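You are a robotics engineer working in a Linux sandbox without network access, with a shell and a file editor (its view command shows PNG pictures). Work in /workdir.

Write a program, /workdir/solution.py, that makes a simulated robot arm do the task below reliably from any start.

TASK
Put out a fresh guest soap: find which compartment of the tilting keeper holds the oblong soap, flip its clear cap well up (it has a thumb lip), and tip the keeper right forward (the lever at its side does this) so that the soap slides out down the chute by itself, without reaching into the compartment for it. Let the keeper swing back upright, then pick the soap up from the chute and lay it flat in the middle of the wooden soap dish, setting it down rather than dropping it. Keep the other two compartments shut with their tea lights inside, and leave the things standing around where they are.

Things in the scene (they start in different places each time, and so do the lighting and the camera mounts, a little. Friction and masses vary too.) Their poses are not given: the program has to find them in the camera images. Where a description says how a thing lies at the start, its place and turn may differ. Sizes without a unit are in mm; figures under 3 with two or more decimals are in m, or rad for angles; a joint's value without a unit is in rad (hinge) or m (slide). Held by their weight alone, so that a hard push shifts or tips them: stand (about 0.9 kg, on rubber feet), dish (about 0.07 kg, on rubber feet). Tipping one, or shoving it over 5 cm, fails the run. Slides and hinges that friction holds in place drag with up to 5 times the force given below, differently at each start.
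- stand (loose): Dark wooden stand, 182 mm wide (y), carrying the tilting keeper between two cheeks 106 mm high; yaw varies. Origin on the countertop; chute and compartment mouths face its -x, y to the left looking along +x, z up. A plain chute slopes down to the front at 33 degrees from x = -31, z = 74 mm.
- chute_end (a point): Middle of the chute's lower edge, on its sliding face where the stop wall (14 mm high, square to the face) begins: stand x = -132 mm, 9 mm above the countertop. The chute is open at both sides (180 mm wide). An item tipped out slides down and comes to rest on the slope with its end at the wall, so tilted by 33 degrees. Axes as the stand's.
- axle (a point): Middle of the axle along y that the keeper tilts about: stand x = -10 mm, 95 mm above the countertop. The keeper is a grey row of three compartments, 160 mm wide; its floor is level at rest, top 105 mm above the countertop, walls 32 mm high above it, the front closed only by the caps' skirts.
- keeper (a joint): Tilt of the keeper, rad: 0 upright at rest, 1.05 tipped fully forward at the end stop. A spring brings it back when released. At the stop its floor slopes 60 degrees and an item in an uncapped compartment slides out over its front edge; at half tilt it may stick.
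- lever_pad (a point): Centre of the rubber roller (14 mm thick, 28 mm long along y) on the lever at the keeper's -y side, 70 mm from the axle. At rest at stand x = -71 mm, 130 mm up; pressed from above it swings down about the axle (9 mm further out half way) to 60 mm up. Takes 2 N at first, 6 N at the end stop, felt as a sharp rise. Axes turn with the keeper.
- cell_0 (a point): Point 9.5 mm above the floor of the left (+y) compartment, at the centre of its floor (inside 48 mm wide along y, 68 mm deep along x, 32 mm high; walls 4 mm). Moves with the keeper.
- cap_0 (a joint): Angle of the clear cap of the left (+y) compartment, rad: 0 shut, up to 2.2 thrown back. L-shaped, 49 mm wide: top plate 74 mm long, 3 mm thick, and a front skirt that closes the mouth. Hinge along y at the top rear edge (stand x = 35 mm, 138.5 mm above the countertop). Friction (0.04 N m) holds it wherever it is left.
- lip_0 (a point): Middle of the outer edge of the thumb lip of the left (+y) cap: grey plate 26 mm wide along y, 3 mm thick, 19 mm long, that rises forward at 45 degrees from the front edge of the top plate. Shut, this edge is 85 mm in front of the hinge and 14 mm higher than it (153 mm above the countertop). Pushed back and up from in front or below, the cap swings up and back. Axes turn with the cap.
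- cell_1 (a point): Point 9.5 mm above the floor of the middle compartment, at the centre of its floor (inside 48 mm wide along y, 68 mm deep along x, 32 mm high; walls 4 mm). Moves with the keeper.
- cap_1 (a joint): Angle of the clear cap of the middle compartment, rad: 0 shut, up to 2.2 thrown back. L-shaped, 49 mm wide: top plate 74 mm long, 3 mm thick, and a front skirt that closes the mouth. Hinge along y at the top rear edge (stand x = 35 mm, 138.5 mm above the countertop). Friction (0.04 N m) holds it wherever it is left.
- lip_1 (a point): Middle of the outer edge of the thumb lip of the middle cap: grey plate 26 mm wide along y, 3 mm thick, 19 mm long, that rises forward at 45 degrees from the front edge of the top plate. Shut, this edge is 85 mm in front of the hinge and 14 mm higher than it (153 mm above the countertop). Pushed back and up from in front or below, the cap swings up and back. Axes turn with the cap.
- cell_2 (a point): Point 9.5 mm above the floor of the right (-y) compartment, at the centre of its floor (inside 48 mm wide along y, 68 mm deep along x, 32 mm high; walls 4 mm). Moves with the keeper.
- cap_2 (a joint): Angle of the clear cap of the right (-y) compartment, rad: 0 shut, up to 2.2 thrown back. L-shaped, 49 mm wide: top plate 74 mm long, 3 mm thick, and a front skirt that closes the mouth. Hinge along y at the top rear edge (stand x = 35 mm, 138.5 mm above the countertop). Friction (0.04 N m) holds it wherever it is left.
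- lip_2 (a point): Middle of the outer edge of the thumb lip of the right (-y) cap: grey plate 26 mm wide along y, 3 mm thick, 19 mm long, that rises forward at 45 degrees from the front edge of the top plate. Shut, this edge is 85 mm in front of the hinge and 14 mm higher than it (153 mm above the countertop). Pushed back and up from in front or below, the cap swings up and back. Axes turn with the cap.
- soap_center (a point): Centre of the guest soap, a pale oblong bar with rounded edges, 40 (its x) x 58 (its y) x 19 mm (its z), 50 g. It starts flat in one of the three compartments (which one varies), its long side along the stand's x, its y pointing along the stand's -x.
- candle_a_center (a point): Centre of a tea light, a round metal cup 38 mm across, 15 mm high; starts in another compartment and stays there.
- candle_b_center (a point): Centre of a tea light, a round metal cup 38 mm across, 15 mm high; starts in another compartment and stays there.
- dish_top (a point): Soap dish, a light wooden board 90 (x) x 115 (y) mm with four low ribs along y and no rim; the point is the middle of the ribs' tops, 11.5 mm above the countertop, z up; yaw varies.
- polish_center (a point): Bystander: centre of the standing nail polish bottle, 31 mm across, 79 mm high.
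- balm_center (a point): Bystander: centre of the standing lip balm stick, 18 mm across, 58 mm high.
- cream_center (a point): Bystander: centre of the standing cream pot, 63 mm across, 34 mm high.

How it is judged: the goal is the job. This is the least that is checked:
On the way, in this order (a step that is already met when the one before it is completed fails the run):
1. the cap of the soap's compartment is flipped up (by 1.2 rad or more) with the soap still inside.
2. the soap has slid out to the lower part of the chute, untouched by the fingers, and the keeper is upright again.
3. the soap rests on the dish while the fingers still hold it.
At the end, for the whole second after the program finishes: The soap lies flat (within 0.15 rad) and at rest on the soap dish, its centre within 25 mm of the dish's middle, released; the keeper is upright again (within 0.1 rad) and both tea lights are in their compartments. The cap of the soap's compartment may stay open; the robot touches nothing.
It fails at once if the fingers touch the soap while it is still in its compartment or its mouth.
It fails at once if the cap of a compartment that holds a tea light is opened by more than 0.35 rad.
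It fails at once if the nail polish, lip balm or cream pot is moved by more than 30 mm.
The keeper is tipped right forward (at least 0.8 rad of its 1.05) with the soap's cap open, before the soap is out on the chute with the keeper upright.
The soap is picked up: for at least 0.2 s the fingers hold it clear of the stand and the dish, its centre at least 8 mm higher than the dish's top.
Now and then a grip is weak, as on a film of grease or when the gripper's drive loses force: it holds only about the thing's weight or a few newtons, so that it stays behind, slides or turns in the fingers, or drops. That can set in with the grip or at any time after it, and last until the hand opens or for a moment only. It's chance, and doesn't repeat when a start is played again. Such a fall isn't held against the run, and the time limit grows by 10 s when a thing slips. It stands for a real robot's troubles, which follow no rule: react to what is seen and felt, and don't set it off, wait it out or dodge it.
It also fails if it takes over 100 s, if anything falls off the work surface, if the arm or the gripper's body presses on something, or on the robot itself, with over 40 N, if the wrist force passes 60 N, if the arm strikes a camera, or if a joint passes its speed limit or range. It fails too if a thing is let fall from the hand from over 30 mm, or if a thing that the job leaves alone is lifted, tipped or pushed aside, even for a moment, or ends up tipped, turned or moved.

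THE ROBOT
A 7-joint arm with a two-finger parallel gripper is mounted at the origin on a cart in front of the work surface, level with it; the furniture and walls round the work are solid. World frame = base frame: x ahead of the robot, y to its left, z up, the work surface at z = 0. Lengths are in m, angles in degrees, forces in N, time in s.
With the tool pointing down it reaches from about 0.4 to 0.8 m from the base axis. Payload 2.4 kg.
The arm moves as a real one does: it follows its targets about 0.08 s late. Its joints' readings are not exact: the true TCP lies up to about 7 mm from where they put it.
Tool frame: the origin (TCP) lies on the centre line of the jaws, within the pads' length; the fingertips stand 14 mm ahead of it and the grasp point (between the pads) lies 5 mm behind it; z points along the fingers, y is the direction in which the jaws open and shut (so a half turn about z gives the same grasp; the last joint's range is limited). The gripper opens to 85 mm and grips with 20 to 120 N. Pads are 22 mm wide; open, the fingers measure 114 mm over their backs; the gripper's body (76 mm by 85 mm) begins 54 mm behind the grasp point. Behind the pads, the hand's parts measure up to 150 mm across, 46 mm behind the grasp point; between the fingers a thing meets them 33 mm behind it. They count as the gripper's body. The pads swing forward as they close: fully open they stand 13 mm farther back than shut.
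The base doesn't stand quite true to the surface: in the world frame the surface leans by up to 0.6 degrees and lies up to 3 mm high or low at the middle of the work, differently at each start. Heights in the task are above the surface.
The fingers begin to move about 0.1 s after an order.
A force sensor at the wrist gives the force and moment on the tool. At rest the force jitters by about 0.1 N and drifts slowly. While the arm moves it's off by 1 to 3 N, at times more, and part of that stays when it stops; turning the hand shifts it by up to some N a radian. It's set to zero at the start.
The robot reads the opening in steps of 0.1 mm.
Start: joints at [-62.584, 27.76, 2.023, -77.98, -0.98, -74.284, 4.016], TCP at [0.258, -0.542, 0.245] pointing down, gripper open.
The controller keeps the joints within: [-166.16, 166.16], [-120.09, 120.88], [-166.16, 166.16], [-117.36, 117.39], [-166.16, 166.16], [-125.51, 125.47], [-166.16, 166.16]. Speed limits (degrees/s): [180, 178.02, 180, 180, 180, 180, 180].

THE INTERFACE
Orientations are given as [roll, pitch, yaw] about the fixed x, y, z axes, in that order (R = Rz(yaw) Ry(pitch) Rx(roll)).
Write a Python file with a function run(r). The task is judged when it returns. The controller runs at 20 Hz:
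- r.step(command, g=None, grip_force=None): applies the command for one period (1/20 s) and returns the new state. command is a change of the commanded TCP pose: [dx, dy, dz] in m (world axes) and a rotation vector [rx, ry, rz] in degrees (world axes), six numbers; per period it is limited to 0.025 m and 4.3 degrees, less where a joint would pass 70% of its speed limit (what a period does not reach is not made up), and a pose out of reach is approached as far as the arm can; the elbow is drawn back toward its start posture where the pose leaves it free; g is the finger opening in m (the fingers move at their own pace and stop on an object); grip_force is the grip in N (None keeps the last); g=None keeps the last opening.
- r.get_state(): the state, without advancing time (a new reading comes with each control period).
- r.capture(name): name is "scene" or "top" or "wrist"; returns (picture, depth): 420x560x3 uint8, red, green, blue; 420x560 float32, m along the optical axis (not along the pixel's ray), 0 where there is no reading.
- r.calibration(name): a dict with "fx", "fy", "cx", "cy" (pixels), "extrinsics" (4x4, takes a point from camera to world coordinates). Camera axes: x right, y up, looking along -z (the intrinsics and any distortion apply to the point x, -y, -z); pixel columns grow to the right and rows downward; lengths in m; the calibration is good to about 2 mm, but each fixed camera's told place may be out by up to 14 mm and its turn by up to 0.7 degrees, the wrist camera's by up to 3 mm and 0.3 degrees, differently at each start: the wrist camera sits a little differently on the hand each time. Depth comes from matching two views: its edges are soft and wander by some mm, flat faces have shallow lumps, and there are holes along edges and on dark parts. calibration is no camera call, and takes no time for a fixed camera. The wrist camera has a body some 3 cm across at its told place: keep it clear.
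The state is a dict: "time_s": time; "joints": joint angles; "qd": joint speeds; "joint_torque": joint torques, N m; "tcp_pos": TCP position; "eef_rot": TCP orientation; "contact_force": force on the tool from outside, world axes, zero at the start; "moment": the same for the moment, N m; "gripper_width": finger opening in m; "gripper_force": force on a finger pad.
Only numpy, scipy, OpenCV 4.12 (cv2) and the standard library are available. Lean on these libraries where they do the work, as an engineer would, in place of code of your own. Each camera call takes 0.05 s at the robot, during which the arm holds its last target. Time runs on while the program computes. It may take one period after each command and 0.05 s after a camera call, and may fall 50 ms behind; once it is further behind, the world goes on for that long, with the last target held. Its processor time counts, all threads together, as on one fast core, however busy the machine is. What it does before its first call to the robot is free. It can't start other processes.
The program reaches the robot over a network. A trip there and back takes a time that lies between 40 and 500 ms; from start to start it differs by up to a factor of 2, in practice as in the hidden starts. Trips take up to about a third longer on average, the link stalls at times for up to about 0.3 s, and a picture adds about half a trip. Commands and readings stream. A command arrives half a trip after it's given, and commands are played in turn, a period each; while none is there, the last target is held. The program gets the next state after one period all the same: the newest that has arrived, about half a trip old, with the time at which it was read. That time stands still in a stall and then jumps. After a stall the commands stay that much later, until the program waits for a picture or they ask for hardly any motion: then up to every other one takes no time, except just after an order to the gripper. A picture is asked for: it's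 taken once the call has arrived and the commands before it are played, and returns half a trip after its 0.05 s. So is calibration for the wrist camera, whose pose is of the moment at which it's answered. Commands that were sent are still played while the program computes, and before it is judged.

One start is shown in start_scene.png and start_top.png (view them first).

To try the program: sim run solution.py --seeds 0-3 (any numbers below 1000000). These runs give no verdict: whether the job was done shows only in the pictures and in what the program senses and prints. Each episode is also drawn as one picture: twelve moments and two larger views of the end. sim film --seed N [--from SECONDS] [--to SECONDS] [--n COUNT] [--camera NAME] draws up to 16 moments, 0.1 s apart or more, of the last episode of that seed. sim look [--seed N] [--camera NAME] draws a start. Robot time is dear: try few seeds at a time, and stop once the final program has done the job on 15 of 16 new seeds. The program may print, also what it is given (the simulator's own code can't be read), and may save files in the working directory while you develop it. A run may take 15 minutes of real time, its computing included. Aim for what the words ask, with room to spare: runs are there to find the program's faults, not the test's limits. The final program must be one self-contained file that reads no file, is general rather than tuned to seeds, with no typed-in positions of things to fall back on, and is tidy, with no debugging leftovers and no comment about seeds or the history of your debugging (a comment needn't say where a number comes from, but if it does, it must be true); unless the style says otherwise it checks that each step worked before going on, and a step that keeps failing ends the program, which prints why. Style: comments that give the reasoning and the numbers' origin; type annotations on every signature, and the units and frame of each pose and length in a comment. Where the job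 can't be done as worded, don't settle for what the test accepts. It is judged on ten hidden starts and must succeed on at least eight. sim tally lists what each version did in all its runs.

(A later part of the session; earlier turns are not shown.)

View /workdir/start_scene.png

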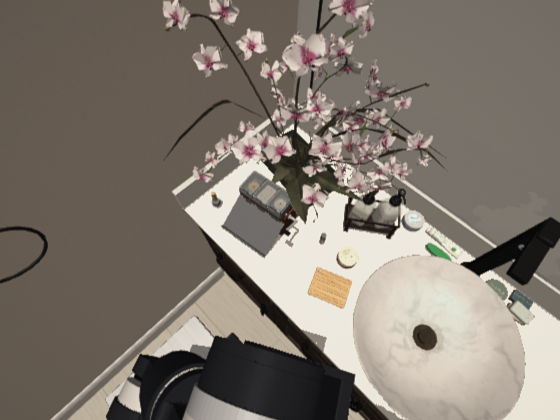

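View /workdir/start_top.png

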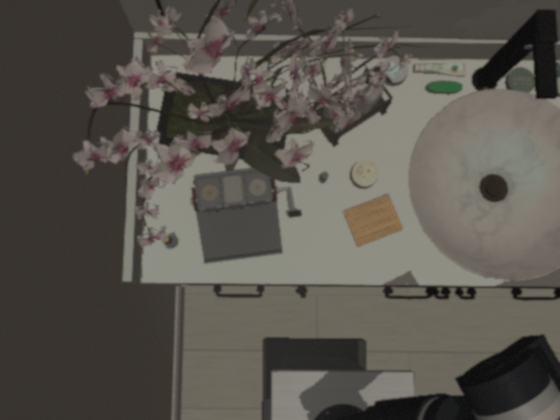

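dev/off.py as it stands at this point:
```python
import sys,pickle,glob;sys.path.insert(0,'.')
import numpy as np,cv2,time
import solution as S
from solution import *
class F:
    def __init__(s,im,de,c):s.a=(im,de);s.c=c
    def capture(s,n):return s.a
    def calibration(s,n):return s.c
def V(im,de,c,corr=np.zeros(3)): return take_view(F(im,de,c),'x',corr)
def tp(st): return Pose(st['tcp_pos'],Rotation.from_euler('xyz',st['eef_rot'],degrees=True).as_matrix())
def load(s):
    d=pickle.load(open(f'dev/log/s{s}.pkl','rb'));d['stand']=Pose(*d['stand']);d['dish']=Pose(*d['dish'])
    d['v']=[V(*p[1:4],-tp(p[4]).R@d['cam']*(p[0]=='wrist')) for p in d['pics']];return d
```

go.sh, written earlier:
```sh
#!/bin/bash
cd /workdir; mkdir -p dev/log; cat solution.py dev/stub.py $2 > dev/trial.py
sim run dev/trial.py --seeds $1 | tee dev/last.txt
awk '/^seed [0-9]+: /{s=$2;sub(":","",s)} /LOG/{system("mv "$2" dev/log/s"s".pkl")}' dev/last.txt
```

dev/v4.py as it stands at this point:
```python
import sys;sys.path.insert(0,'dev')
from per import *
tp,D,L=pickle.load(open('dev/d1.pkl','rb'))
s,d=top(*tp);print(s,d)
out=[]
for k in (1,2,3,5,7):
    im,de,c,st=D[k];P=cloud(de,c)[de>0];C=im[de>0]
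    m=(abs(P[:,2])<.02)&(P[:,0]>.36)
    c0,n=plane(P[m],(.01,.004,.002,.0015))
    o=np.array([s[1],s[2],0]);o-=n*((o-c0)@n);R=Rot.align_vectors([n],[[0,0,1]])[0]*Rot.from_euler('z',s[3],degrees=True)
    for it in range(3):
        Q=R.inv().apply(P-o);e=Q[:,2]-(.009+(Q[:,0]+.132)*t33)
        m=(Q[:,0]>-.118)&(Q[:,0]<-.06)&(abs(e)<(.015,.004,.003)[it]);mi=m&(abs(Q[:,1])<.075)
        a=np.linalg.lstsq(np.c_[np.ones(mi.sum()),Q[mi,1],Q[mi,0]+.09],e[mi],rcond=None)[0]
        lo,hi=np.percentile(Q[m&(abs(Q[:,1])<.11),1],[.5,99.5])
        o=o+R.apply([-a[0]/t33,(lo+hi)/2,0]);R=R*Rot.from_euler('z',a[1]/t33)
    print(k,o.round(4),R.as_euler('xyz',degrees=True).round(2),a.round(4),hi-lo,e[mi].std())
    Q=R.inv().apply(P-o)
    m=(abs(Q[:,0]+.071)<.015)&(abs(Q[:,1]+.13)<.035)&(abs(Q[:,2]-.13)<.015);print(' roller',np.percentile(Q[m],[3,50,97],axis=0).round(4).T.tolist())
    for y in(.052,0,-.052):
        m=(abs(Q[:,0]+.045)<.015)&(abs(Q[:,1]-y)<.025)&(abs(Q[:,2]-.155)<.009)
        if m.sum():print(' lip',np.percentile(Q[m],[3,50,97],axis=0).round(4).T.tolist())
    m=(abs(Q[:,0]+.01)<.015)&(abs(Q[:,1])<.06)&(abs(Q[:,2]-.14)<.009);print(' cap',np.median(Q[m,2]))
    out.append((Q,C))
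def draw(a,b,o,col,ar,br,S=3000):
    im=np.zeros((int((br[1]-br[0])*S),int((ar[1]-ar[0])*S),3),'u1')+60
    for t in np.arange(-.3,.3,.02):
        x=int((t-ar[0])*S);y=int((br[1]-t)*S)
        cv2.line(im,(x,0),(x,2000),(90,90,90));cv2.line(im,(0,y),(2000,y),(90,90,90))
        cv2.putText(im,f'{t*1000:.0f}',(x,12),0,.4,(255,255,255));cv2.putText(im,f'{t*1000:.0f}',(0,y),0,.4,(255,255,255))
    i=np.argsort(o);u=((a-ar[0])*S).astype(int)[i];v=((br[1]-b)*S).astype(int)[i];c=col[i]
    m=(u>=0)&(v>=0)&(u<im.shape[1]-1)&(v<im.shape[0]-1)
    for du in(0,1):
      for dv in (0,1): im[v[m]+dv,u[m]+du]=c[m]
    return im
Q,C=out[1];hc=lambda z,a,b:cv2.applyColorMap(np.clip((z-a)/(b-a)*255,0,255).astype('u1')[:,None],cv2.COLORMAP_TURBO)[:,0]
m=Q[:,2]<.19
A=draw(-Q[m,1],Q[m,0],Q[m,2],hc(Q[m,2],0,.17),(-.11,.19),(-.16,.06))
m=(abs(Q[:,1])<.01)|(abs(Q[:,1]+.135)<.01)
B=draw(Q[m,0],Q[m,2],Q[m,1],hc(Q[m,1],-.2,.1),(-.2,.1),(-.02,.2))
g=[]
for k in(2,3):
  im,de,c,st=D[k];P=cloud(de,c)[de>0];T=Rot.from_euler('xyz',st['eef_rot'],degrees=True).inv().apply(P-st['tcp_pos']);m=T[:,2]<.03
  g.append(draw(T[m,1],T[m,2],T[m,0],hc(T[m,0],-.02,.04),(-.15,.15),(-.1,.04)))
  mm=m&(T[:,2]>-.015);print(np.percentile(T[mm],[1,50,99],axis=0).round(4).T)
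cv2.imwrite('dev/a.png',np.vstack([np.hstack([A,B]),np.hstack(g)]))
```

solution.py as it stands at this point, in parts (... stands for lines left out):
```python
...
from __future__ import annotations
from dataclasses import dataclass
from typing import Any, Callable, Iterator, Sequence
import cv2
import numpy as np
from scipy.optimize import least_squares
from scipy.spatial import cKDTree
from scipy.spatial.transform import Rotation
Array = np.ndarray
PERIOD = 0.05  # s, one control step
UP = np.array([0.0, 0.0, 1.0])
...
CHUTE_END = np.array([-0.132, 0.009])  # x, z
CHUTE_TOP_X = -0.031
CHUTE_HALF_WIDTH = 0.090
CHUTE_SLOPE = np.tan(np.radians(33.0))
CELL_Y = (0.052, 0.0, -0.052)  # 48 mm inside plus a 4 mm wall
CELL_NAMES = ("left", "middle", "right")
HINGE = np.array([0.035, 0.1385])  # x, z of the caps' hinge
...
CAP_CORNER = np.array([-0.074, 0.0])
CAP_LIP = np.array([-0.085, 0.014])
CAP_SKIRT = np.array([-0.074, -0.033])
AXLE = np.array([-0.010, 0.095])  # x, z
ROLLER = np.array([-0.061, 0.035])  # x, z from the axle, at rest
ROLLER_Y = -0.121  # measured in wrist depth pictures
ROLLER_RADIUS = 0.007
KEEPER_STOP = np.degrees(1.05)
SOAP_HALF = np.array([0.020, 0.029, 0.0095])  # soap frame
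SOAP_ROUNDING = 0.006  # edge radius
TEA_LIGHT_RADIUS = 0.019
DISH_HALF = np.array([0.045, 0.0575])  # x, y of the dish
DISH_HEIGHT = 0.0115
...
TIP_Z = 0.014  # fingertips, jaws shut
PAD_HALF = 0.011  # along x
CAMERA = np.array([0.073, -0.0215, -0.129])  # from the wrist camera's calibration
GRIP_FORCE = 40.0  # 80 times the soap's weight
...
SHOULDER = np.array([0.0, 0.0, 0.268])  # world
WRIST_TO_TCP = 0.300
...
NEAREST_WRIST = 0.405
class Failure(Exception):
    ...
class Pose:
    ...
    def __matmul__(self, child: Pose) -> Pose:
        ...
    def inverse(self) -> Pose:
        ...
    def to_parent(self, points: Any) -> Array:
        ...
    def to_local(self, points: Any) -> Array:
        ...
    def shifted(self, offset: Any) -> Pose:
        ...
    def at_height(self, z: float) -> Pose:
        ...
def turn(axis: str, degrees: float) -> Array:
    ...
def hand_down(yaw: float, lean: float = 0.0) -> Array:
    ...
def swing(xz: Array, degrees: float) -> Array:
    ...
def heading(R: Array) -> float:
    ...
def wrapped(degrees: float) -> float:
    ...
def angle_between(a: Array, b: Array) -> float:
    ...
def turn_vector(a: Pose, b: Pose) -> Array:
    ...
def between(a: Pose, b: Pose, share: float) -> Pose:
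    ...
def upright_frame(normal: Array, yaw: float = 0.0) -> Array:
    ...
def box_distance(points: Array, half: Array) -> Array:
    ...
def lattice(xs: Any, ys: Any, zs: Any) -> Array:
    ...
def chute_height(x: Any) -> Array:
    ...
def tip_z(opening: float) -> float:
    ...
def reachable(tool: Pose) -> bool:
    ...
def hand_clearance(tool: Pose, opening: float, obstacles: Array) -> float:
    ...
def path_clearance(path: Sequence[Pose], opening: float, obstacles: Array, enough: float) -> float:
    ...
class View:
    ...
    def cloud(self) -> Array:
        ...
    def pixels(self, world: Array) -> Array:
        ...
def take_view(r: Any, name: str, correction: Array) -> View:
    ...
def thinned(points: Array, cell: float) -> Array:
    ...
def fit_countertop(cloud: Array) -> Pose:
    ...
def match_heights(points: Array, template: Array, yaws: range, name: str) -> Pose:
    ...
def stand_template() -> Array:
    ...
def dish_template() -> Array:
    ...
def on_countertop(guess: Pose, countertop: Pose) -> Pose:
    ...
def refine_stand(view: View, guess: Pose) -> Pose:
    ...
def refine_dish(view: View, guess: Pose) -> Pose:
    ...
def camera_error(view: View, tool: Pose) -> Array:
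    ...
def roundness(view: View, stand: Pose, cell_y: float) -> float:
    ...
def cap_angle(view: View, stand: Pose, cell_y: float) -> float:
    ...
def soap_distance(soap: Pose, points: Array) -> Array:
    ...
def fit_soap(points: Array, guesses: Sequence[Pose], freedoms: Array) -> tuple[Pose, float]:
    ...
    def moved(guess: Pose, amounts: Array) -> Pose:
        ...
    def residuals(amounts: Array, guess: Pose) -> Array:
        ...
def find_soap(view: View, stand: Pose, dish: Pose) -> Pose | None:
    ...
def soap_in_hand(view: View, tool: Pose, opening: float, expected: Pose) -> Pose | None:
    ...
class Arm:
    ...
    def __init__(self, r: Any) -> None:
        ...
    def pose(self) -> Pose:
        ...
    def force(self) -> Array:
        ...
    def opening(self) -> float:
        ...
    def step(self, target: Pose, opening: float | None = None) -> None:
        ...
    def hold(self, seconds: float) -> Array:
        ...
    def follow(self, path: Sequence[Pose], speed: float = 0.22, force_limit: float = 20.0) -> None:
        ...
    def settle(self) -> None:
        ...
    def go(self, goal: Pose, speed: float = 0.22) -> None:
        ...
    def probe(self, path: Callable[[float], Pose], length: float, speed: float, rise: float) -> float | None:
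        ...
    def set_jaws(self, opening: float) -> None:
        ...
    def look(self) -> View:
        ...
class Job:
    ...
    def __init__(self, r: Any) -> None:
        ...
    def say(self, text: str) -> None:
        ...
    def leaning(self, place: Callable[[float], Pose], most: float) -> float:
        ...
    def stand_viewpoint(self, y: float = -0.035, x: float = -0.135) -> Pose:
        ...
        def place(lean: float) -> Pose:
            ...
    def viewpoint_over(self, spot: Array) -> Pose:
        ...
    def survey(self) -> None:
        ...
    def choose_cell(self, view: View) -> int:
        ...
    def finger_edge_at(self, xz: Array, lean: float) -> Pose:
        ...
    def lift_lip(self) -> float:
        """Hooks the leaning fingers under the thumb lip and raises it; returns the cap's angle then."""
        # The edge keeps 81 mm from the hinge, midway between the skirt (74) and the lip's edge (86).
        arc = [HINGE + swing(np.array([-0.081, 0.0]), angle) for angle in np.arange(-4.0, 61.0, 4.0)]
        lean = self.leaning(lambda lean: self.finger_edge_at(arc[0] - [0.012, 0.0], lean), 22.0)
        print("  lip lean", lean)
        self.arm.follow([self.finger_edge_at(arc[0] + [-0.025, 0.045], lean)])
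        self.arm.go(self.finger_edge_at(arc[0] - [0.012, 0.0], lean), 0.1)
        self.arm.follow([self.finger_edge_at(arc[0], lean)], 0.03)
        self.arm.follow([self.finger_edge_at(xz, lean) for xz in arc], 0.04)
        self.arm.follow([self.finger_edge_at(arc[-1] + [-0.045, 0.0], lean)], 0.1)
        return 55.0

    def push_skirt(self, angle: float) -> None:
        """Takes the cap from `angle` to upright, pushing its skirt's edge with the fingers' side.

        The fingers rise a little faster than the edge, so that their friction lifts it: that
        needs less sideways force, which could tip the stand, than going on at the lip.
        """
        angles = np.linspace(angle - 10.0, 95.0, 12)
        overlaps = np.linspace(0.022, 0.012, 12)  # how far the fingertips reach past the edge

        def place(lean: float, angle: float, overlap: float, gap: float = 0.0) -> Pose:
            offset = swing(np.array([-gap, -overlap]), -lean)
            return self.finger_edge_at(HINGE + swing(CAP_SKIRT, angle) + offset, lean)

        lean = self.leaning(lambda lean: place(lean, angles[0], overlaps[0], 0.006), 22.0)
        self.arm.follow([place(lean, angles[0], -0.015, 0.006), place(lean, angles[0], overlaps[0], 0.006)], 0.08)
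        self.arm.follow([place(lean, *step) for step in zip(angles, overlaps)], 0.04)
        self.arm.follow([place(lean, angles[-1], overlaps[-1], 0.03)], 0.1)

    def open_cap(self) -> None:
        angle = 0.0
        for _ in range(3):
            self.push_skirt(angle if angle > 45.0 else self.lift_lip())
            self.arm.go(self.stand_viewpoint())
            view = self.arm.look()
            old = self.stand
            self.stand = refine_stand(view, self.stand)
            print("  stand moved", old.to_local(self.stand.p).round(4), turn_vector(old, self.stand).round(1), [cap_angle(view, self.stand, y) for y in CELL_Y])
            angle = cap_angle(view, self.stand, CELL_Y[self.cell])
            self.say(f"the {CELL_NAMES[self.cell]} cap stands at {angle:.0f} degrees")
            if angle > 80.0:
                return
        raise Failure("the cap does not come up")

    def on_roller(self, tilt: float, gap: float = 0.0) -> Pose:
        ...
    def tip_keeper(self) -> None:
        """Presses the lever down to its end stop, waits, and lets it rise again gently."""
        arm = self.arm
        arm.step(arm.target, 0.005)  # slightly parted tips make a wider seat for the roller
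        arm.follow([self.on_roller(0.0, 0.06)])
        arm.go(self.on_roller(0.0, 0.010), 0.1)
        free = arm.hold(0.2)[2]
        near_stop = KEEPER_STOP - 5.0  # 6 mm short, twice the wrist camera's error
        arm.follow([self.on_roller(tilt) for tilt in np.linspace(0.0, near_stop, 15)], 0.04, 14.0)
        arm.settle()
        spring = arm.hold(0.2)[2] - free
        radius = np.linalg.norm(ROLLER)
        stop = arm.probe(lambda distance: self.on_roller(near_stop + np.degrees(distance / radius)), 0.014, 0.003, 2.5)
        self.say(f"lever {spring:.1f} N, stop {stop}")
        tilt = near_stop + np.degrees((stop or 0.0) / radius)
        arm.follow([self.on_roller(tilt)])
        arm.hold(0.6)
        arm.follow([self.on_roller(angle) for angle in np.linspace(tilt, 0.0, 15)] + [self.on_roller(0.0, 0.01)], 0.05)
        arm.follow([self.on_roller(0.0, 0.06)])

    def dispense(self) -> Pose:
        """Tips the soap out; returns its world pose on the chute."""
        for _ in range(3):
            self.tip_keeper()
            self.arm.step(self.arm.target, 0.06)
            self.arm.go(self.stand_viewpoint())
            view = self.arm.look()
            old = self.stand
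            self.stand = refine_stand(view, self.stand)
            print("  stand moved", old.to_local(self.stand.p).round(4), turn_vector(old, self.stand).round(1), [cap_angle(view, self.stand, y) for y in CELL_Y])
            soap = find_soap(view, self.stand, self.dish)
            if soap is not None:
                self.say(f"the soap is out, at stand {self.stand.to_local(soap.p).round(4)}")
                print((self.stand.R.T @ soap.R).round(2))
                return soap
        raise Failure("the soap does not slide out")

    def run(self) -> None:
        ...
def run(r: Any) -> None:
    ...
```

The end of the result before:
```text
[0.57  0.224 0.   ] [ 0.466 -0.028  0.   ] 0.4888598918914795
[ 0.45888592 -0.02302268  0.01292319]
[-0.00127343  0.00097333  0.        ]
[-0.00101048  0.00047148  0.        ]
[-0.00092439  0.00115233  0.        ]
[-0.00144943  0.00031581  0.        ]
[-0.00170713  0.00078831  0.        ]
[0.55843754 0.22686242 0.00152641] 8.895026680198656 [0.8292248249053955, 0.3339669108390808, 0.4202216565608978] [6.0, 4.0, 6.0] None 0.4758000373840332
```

```bash
cd /workdir; dev/go.sh 0-1
```

```text
seed 0: ran (39.89 s, 0.21 s of it while the program computed)
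  peaks (forces smoothed over 0.04 s; joint_speed as a share of its limit): {'wrist_N': 4.01, 'joint_speed': 0.27}
  printed:
      cam [-0.0016  0.0007  0.    ] [0. 0. 0.]
      7.2 s  stand at [0.56  0.228 0.002], yaw 9; dish at [ 0.46  -0.022  0.013]
      7.2 s  roundness [0.81 0.35 0.4 ]
      lip lean 22.0
      stand moved [-0.     -0.0003  0.    ] [-0. -0. -0.] [6.0, -4.0, 6.0]
     17.0 s  the middle cap stands at -4 degrees
      lip lean 22.0
      resync [ 0.0004 -0.0005  0.0019] [-0.1  0.3  0. ] [  39.    6.  -12. -112.   -4.  -48.   22.]
      stand moved [ 0.0001 -0.      0.0001] [ 0. -0.  0.] [6.0, -4.0, 6.0]
     27.6 s  the middle cap stands at -4 degrees
      lip lean 22.0
      resync [-0.0006 -0.0005 -0.0022] [ 0.2 -0.3  0. ] [  42.   19.  -12. -114.   -8.  -28.   29.]
      stand moved [-0.0001  0.0001 -0.0001] [-0.  0. -0.] [6.0, -4.0, 6.0]
     38.3 s  the middle cap stands at -4 degrees
    Stopped: the cap does not come up
    LOG /workdir/dev/log/1799225385599.pkl
seed 1: ran (38.98 s, 0.25 s of it while the program computed)
  peaks (forces smoothed over 0.04 s; joint_speed as a share of its limit): {'wrist_N': 2.94, 'joint_speed': 0.47}
  printed:
      cam [-0.0012 -0.0024  0.    ] [0. 0. 0.]
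      6.9 s  stand at [ 0.523  0.23  -0.001], yaw 16; dish at [ 0.441 -0.015  0.012]
      6.9 s  roundness [0.72 0.66 0.37]
      lip lean 22.0
      stand moved [ 0.0001 -0.0002  0.0002] [ 0. -0. -0.] [6.0, 4.0, -4.0]
     17.1 s  the right cap stands at -4 degrees
      lip lean 22.0
      stand moved [0.0003 0.0001 0.0002] [ 0.  -0.  -0.1] [6.0, 4.0, -4.0]
     27.2 s  the right cap stands at -4 degrees
      lip lean 22.0
      stand moved [-0.0002  0.     -0.0001] [-0.  0.  0.] [6.0, 4.0, -4.0]
     37.3 s  the right cap stands at -4 degrees
    Stopped: the cap does not come up
    LOG /workdir/dev/log/1799225363503.pkl
seed 0 drawn, picture: /workdir/pics/film_27_0.png
seed 1 drawn, picture: /workdir/pics/film_27_1.png
2 run
```

```bash
cd /workdir; cat > dev/t2.py <<'E'
from off import *
def side(v,st,y,w=.01):
    Q=st.to_local(v.cloud);Q=Q[abs(Q[:,1]-y)<w];im=np.zeros((420,560,3),'u1')
    for t in np.arange(-.2,.3,.02):
        x=int((t+.16)*2000);yy=int((.24-t)*1750);cv2.line(im,(x,0),(x,420),(50,50,50));cv2.line(im,(0,yy),(560,yy),(50,50,50))
        cv2.putText(im,f'{t*1000:.0f}',(x,12),0,.35,(255,255,255));cv2.putText(im,f'{t*1000:.0f}',(0,yy),0,.35,(255,255,255))
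    for x,_,z in Q: cv2.circle(im,(int((x+.16)*2000),int((.24-z)*1750)),0,(0,255,255))
    return im
if __name__=='__main__':
  rows=[]
  for s in(0,1):
    d=load(s);rows.append(np.hstack([d['v'][2].colour[...,::-1],d['v'][3].colour[...,::-1],side(d['v'][3],d['stand'],CELL_Y[d['cell']])]))
  cv2.imwrite('dev/a.png',np.vstack(rows))
  d=load(0)
  for st,c,g in d['log'][::3]:
    if 8<st['time_s']<16.5: 
        T=d['stand'].inverse()@tp(st);print(round(st['time_s'],2),(T.to_parent([.011,0,.014])*1000).round(1),(st['contact_force']@d['stand'].R).round(1))
E
python3 dev/t2.py
```

View /workdir/dev/a.png

```text
8.07 [-68.6   1.3 174.8] [-1.7  0.1  0.3]
8.22 [-63.5  -0.  159.8] [-2.1 -0.1 -0. ]
8.35 [-59.2  -0.9 141.9] [-2.1 -1.  -0.5]
8.51 [-58.2  -1.  132.6] [-1.6 -0.3 -0.9]
8.64 [-58.7  -0.7 132.9] [-1.9 -0.7 -0.5]
8.82 [-57.9  -0.4 134.4] [-1.7 -0.4 -0.7]
8.97 [-57.3  -0.2 134.6] [-2.1 -0.7 -0.3]
9.08 [-54.1   0.5 134.5] [-2.3 -0.7 -0.2]
9.25 [-47.9   1.  134. ] [-1.5 -0.5 -0.3]
9.43 [-45.5  -0.4 133.8] [-1.6 -0.5 -0.3]
9.54 [-45.8  -1.4 134.1] [-1.6 -0.6 -0.8]
9.7 [-46.   -1.  137.4] [-1.6 -0.5 -0.6]
9.88 [-46.1  -0.6 143.7] [-3.1 -0.3 -2. ]
10.02 [-45.8  -0.5 149.7] [-3.2 -0.2 -2.5]
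10.18 [-44.   -0.3 157.9] [-3.  -0.4 -2. ]
10.3 [-42.2   0.3 164.6] [-3.  -1.2 -1.7]
10.47 [-38.3   0.5 174.1] [-2.7  0.  -1.7]
10.59 [-3.500e+01 -1.000e-01  1.803e+02] [-3.3  0.5 -1.4]
10.77 [-29.2  -0.9 188.9] [-3.6 -0.2 -1.5]
10.92 [-23.8  -0.9 196. ] [-2.8 -0.9 -1.6]
11.07 [-18.3  -0.8 201. ] [-4.1 -0.9 -0.9]
11.22 [-13.4  -0.7 204.7] [-4.7 -1.2  0.7]
11.38 [ -9.3  -0.7 207.4] [-5.  -1.9  1.2]
11.5 [ -6.8  -0.6 208.9] [-5.  -1.9  1.1]
11.67 [-5.400e+00 -2.000e-01  2.096e+02] [-4.2 -1.7  0.9]
11.82 [-13.3   1.1 208.9] [-1.5 -0.5 -0.2]
11.95 [-3.230e+01  1.000e-01  2.087e+02] [-0.9 -1.2 -0.8]
12.11 [-49.7   0.4 209.9] [-2.5 -0.7 -0.4]
12.27 [-49.5   0.8 207.8] [-1.6 -0.2  0.1]
12.43 [-50.7  -0.2 192.9] [-1.9 -0.  -0.3]
12.55 [-51.1  -0.6 178.2] [-2.2 -0.3 -0.1]
12.72 [-44.3   0.4 160.6] [-2.  -0.7 -0.7]
12.87 [-39.7   0.2 148.7] [-1.7 -0.5 -0.7]
13.02 [-38.3  -0.5 144.9] [-1.4 -0.7 -0.5]
13.18 [-36.7  -0.4 146.3] [-1.8 -0.4 -0.3]
13.32 [-32.9  -0.5 148.5] [-1.6 -0.7 -0.6]
13.47 [-30.8  -1.1 152.2] [-2.1 -0.3 -0.5]
13.59 [-28.8  -1.4 157.5] [-1.6 -0.7 -0.8]
13.76 [-25.7  -0.9 165.4] [-3.  -0.9 -1.9]
13.91 [-21.   -0.5 173.4] [-3.2 -0.9 -1.8]
14.07 [-15.2  -0.3 181.6] [-2.7 -0.3 -1.5]
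14.2 [-10.3  -0.2 188. ] [-2.9 -0.3 -1.8]
14.38 [ -3.3  -0.2 194.5] [-2.9 -0.8 -1.7]
14.5 [  1.4  -0.2 197.9] [-2.8 -0.1 -1.7]
14.67 [  7.   -0.3 201.4] [-3.  -0.4 -1.9]
14.82 [ 10.8  -0.3 203.6] [-3.1 -0.3 -1.9]
14.93 [ 12.6  -0.3 204.5] [-2.9 -0.5 -2.2]
15.11 [ 12.3   0.3 204.4] [-1.  -0.1  0.2]
15.26 [ -1.7   0.  198.2] [-1.9 -0.6 -0.8]
15.43 [-15.3  -0.3 193.7] [-1.5 -0.4 -0.6]
15.57 [-29.4  -4.7 196.3] [-0.9 -0.6 -0.5]
15.7 [-61.5 -15.9 202.8] [-1.4 -0.5 -0.3]
15.84 [-99.7 -28.9 212.1] [-1.7 -0.3 -0.2]
16.0 [-119.8  -35.6  217.4] [-2.5 -0.8  0.3]
16.16 [-120.5  -35.6  215.5] [-1.7 -0.4 -0.3]
```

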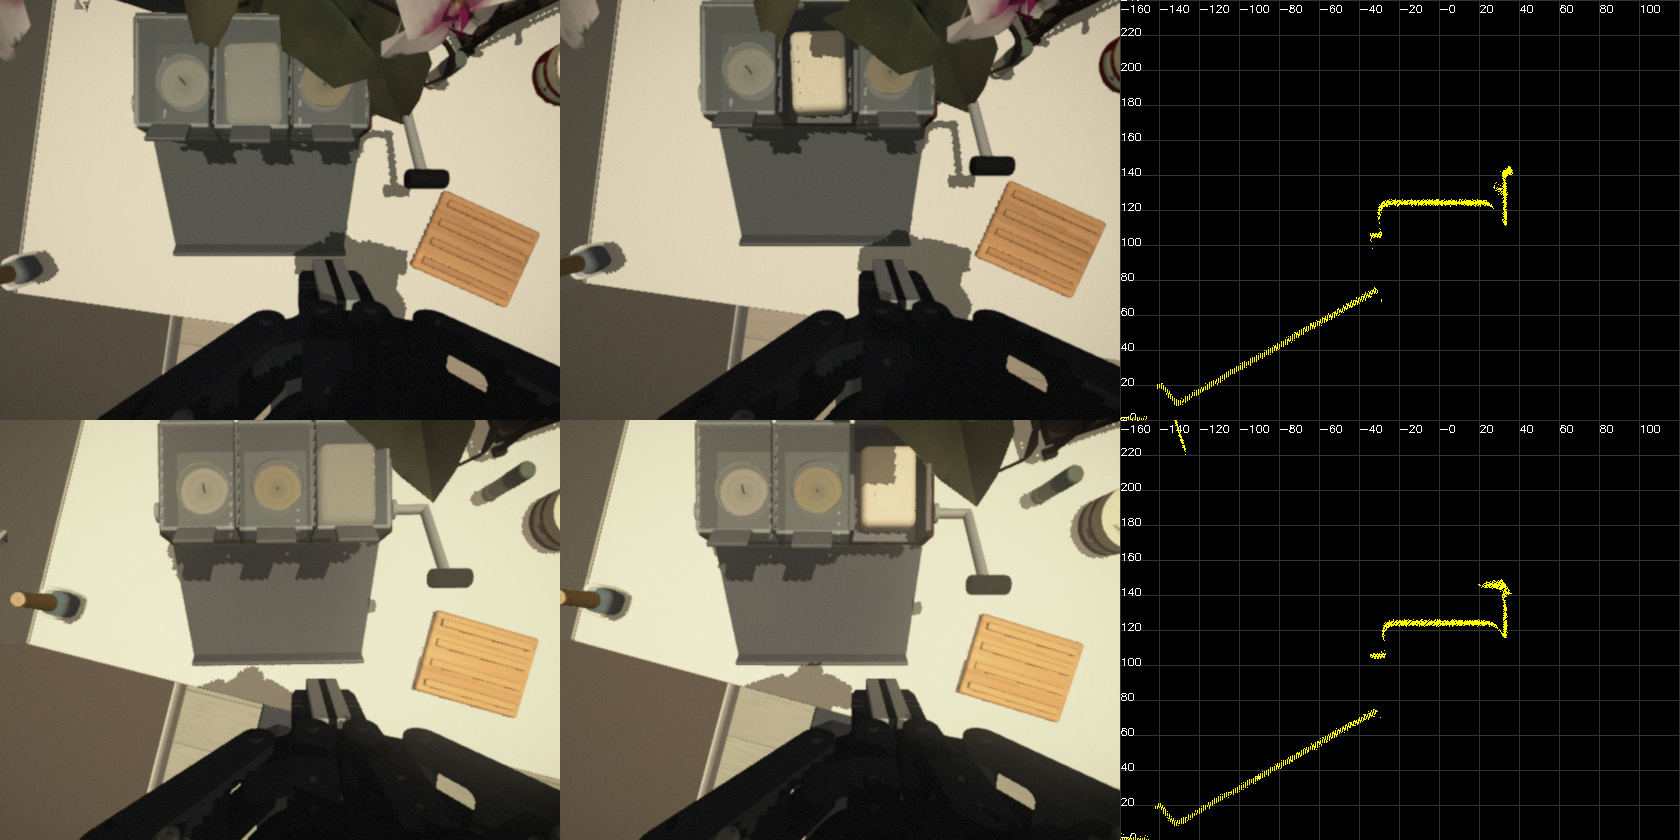

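```bash
cd /workdir; python3 - <<'E'
s=open('solution.py').read()
def rep(a,b):
    global s
    assert s.count(a)==1,a
    s=s.replace(a,b)
rep('''        arc = [HINGE + swing(np.array([-0.081, 0.0]), angle) for angle in np.arange(-4.0, 61.0, 4.0)]''',
'''        arc = [HINGE + swing(np.array([-radius, 0.0]), angle)
               for radius, angle in zip(np.linspace(0.080, 0.082, 15), np.linspace(-4.0, 54.0, 15))]''')
rep("The edge keeps 81 mm","The edge keeps about 81 mm")
rep("        return 55.0\n","        return 52.0\n")
rep("np.linspace(angle - 10.0, 95.0, 12)","np.linspace(angle - 7.0, 95.0, 12)")
rep("np.linspace(0.022, 0.012, 12)","np.linspace(0.019, 0.011, 12)")
rep('''        self.arm.follow([place(lean, angles[-1], overlaps[-1], 0.03)], 0.1)
''','''        self.arm.follow([self.arm.target.shifted(self.stand.R @ [-0.05, 0.0, 0.0])], 0.1)
''')
a=s.index("            self.arm.go(self.stand_viewpoint())\n            view = self.arm.look()\n            old");b=s.index('            self.say(f"the {CELL_NAMES')
s=s[:a]+'''            self.arm.settle()
            angle = cap_angle(self.arm.look(), self.stand, CELL_Y[self.cell])
'''+s[b:]
rep('''        arm.follow([self.on_roller(0.0, 0.06)])
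        arm.go(''','''        arm.follow([self.on_roller(0.0, 0.07)])
        arm.go(''')
open('solution.py','w').write(s)
E
dev/go.sh 0-1; cat > dev/t3.py <<'E'
from off import *
from t2 import side
rows=[]
for s in(0,1):
    d=load(s);rows.append(np.hstack([d['v'][3].colour[...,::-1],side(d['v'][3],d['stand'],CELL_Y[d['cell']]),d['v'][4].colour[...,::-1],side(d['v'][4],d['stand'],CELL_Y[d['cell']])]))
    for st,c,g in d['log'][::3]:
        T=d['stand'].inverse()@tp(st);p=T.to_parent([0,0,.014])*1000
        if abs(p[1]+125)<3 and p[2]<150 and st['time_s']>12: print(round(st['time_s'],2),p.round(1),(st['contact_force']@d['stand'].R).round(1))
cv2.imwrite('dev/a.png',np.vstack(rows))
E
python3 dev/t3.py
```

View /workdir/dev/a.png

```text
seed 0: ran (33.22 s, 0.31 s of it while the program computed)
  peaks (forces smoothed over 0.04 s; joint_speed as a share of its limit): {'wrist_N': 17.15, 'joint_speed': 0.3}
  printed:
      cam [-0.0016  0.0007  0.    ] [0.     0.0001 0.    ]
      7.2 s  stand at [0.56  0.228 0.002], yaw 9; dish at [ 0.461 -0.022  0.013]
      7.2 s  roundness [0.81 0.34 0.4 ]
      lip lean 22.0
     16.2 s  the middle cap stands at 96 degrees
     24.9 s  lever 5.7 N, stop 0.005547481670338057
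      stand moved [ 0.0001 -0.0001  0.    ] [-0. -0. -0.] [6.0, -4.0, 6.0]
      blob 1997 [0.0024 0.0106 0.0171] 1.0
     31.6 s  the soap is out, at stand [-0.1116  0.0033  0.0333]
    [[-0.09 -0.83 -0.55]
     [ 0.99 -0.1  -0.  ]
     [-0.05 -0.55  0.84]]
    LOG /workdir/dev/log/1799225633867.pkl
seed 1: ran (33.77 s, 0.35 s of it while the program computed)
  peaks (forces smoothed over 0.04 s; joint_speed as a share of its limit): {'wrist_N': 15.55, 'joint_speed': 0.47}
  printed:
      cam [-0.0012 -0.0024  0.    ] [0.0001 0.     0.    ]
      7.0 s  stand at [ 0.523  0.23  -0.001], yaw 16; dish at [ 0.44  -0.015  0.012]
      7.0 s  roundness [0.73 0.66 0.37]
      lip lean 22.0
     16.5 s  the right cap stands at 96 degrees
     25.4 s  lever 6.1 N, stop 0.005150141135309364
      stand moved [ 0.0008 -0.      0.0006] [ 0.1 -0.   0. ] [6.0, 4.0, -4.0]
      blob 792 [0.0074 0.0082 0.0131] 0.57
      blob 708 [0.0031 0.0037 0.0172] 0.98
      blob 1980 [0.0052 0.0093 0.0153] 0.63
      blob 2009 [0.0023 0.0107 0.017 ] 1.0
     32.1 s  the soap is out, at stand [-0.1114 -0.0552  0.0334]
    [[ 0.07 -0.84 -0.54]
     [ 1.    0.07  0.01]
     [ 0.03 -0.54  0.84]]
    LOG /workdir/dev/log/1799225625096.pkl
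seed 0 drawn, picture: /workdir/pics/film_29_0.png
seed 1 drawn, picture: /workdir/pics/film_29_1.png
2 run
19.15 [ -67.6 -125.2  146.9] [ 0.5 -0.3  0.2]
19.29 [ -67.  -125.4  147.6] [ 0.3 -0.1  0.1]
19.43 [ -67.2 -125.4  147.9] [0.3 0.  0.1]
19.59 [ -67.2 -125.4  147.9] [ 0.4 -0.   0.1]
19.73 [ -67.2 -125.4  147.9] [ 0.4 -0.   0.2]
19.9 [ -67.1 -125.4  146.5] [ 0.1 -0.1  0.2]
20.04 [ -67.  -125.4  143.8] [ 0.2 -0.1  0.4]
20.19 [ -67.3 -125.4  138.2] [ 0.7 -0.2  0.5]
20.32 [ -70.3 -125.5  132.9] [-0.1  0.4  4.8]
20.5 [ -74.6 -125.5  124.6] [-0.  -0.1  4.5]
20.63 [ -77.1 -125.5  117.6] [ 0.2 -0.5  4.5]
20.77 [ -79.1 -125.5  109.7] [-0.1 -0.1  4.6]
20.91 [ -80.3 -125.5  101.4] [ 0.1 -0.5  5. ]
21.09 [ -80.4 -125.6   91.4] [ 0.6 -0.5  5.5]
21.24 [ -79.6 -125.6   84.3] [ 0.6 -0.7  5.9]
21.38 [ -78.5 -125.7   79.1] [ 0.1 -0.5  6. ]
21.55 [ -77.1 -125.7   74.5] [-0.1 -0.3  5.9]
21.68 [ -76.6 -125.7   72.8] [ 0.4 -0.5  5.7]
21.82 [ -76.4 -125.7   72.4] [ 0.8 -0.4  6. ]
21.98 [ -76.3 -125.7   72. ] [ 1.1 -0.5  6.4]
22.12 [ -76.2 -125.7   71.7] [ 1.5 -0.5  6.5]
22.15 [ -76.2 -125.7   71.7] [ 1.4 -0.4  6.3]
22.44 [ -76.2 -125.7   71.7] [ 1.6 -0.6  6.2]
22.59 [ -76.2 -125.7   71.7] [ 1.4 -0.3  6.6]
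22.73 [ -76.1 -125.7   71.4] [ 1.2 -0.4  6.5]
22.89 [ -76.  -125.7   71.1] [ 1.3 -0.4  6.5]
23.01 [ -75.9 -125.7   70.9] [ 0.9 -0.5  6.5]
23.18 [ -75.8 -125.7   70.6] [ 0.6 -0.6  6.3]
23.32 [ -75.7 -125.7   70.4] [ 0.4 -0.6  6.2]
23.49 [ -75.5 -125.7   70.1] [ 0.4 -0.5  6.2]
23.62 [ -75.4 -125.7   69.9] [ 0.1 -0.8  6.1]
23.8 [ -75.3 -125.7   69.6] [ 0.  -0.7  6.2]
23.95 [ -75.1 -125.7   69.2] [ 0.1 -0.8  6.1]
24.06 [ -75.  -125.7   68.9] [-0.1 -0.7  6. ]
24.06 [ -75.  -125.7   68.9] [-0.1 -0.7  6. ]
24.38 [ -74.6 -125.8   68. ] [-0.1 -0.9  6.3]
24.54 [ -74.5 -125.8   67.7] [-0.2 -0.7  6.4]
24.69 [ -74.3 -125.8   67.4] [-0.2 -0.7  6.4]
24.82 [ -74.1 -125.8   67. ] [-0.3 -0.7  6.8]
24.98 [ -74.  -125.8   66.8] [-1.2 -0.5  9.9]
25.13 [ -73.9 -125.8   66.7] [-2.  -0.3 12.3]
25.29 [ -73.9 -125.8   66.5] [-2.7 -0.2 15.1]
25.43 [ -73.8 -125.9   66.3] [-3.4 -0.3 16.6]
25.58 [ -73.8 -126.    66.2] [-4.  -0.5 16.6]
25.71 [ -73.9 -126.    66.4] [-2.7  0.2 14.6]
25.88 [ -74.2 -125.8   67. ] [ 0.5 -0.6  7.5]
26.03 [ -74.2 -125.8   66.9] [ 0.4 -0.6  8.8]
26.18 [ -74.2 -125.8   66.9] [ 0.6 -0.6  8.2]
26.32 [ -74.2 -125.8   67. ] [ 0.7 -0.7  7.5]
26.5 [ -75.2 -125.8   69.3] [ 1.  -0.2  5.6]
26.64 [ -77.2 -125.8   74.4] [1.3 0.5 4.5]
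26.79 [ -79.4 -125.6   82.8] [ 1.9 -1.5  3.8]
26.92 [ -80.9 -125.5   91.1] [ 3.1 -0.6  2.9]
26.92 [ -80.9 -125.5   91.1] [ 3.1 -0.6  2.9]
27.23 [ -79.5 -125.3  109.4] [ 0.1 -1.4  3.8]
27.38 [ -79.4 -125.3  111.2] [ 2.2 -1.   1. ]
27.53 [ -76.1 -125.3  122.2] [0.2 0.6 2.3]
27.7 [ -71.2 -125.2  132.5] [-1.3  0.4  2.6]
27.84 [ -67.2 -125.3  138.9] [0.5 0.  0.2]
27.99 [ -67.3 -125.6  144.6] [ 0.4 -0.1  0.1]
28.14 [ -67.2 -125.5  147.8] [ 0.7  0.1 -0. ]
19.43 [ -68.7 -124.8  147.3] [-0.1  0.  -0.6]
19.6 [ -67.9 -125.2  146.4] [-0.1 -0.1  0.2]
19.7 [ -67.8 -125.2  146.9] [-0.3 -0.1  0.2]
19.89 [ -68.  -125.1  147. ] [-0.2  0.  -0.1]
20.05 [ -68.  -125.1  147. ] [-0.3 -0.  -0. ]
20.2 [ -68.  -125.1  147. ] [-0.2  0.   0.1]
20.34 [ -68.  -125.2  146.7] [-0.1 -0.   0.1]
20.49 [ -67.9 -125.1  144.4] [-0. -0.  0.]
20.61 [ -67.8 -125.1  141.7] [-0.4 -0.4  0.2]
20.8 [ -69.8 -125.2  134.3] [-1.1  0.3  4.6]
20.94 [ -73.6 -125.2  127.6] [-0.6  0.3  4. ]
21.09 [ -76.3 -125.2  121.1] [-0.5  0.   4.5]
21.21 [ -78.4 -125.2  114.9] [-0.5  0.3  4.4]
21.37 [ -80.4 -125.2  105.4] [-0.1 -0.1  5.1]
21.53 [ -81.2 -125.3   95.9] [-0.4  0.5  5.6]
21.7 [ -80.8 -125.3   87.2] [0.  0.2 5.9]
21.81 [ -80.  -125.3   82.4] [0.  0.2 6.3]
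21.98 [ -78.5 -125.3   76.2] [-0.1 -0.   6.1]
22.13 [ -77.5 -125.3   72.9] [0.3 0.2 5.9]
22.3 [ -77.1 -125.3   71.7] [0.5 0.1 6.3]
22.42 [ -77.  -125.3   71.4] [0.7 0.1 6.4]
22.6 [ -76.9 -125.3   71. ] [1.3 0.3 6.8]
22.75 [ -76.8 -125.3   70.9] [1.3 0.2 6.6]
22.9 [ -76.8 -125.3   70.9] [1.4 0.2 6.6]
23.05 [ -76.8 -125.3   70.9] [1.3 0.3 6.5]
23.2 [ -76.8 -125.3   70.8] [1.3 0.2 6.7]
23.32 [ -76.7 -125.3   70.5] [1.1 0.1 6.6]
23.44 [ -76.6 -125.3   70.3] [1.  0.1 6.6]
23.64 [ -76.4 -125.3   69.8] [0.8 0.1 6.6]
23.79 [ -76.3 -125.3   69.5] [0.7 0.1 6.7]
23.94 [ -76.1 -125.3   69.3] [0.8 0.  6.5]
24.1 [ -76.  -125.3   69. ] [ 0.2 -0.1  6.5]
24.25 [ -75.9 -125.3   68.7] [0.2 0.  6.6]
24.4 [ -75.7 -125.4   68.5] [-0.  -0.   6.3]
24.52 [ -75.7 -125.4   68.3] [-0.2  0.1  6.2]
24.7 [ -75.4 -125.4   67.8] [-0.1  0.2  6.4]
24.83 [ -75.3 -125.4   67.4] [-0.2  0.1  6.4]
24.98 [ -75.1 -125.4   67. ] [-0.2 -0.1  6.3]
25.12 [ -74.9 -125.4   66.7] [-0.1 -0.1  6.6]
25.29 [ -74.8 -125.4   66.4] [-0.8  0.2  9. ]
25.45 [ -74.7 -125.4   66.2] [-1.9  0.4 11.4]
25.59 [ -74.6 -125.4   66. ] [-2.8  0.7 13.6]
25.73 [ -74.5 -125.5   65.8] [-3.5  0.3 14.8]
25.9 [ -74.6 -125.8   65.6] [-2.8 -0.1 15.5]
26.05 [ -74.7 -125.6   65.9] [-1.2  0.9 13.2]
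26.19 [ -74.9 -125.4   66.5] [0.6 0.1 7.1]
26.33 [ -74.9 -125.4   66.5] [0.7 0.1 7.6]
26.5 [ -74.9 -125.4   66.5] [0.7 0.1 7.6]
26.62 [ -74.9 -125.4   66.5] [0.9 0.1 7.5]
26.78 [ -74.9 -125.4   66.5] [1.  0.1 7.4]
26.93 [ -75.2 -125.4   67.1] [0.6 0.1 6. ]
27.08 [ -76.7 -125.4   70.7] [ 0.7 -0.1  5.3]
27.23 [ -77.9 -125.3   74.1] [ 1.3 -0.2  4.7]
27.39 [ -80.3 -125.3   82.6] [ 3.2 -0.7  4.4]
27.54 [ -82.  -125.1   92.9] [ 2.4 -0.6  3.1]
27.68 [ -81.6 -125.1  102.8] [ 1.4 -0.8  2.7]
27.85 [ -79.  -125.2  115.5] [0.3 0.9 2. ]
28.0 [ -75.3 -125.1  125.4] [-0.9 -0.4  2.3]
28.13 [ -71.4 -125.1  132.7] [-1.6  0.   3.3]
28.29 [ -67.7 -125.   139.7] [ 0.3 -0.3  0.1]
28.45 [ -68.1 -125.1  145.1] [-0.1 -0.2  0.2]
28.57 [ -68.1 -125.1  147.1] [ 0.  -0.2 -0.1]
```

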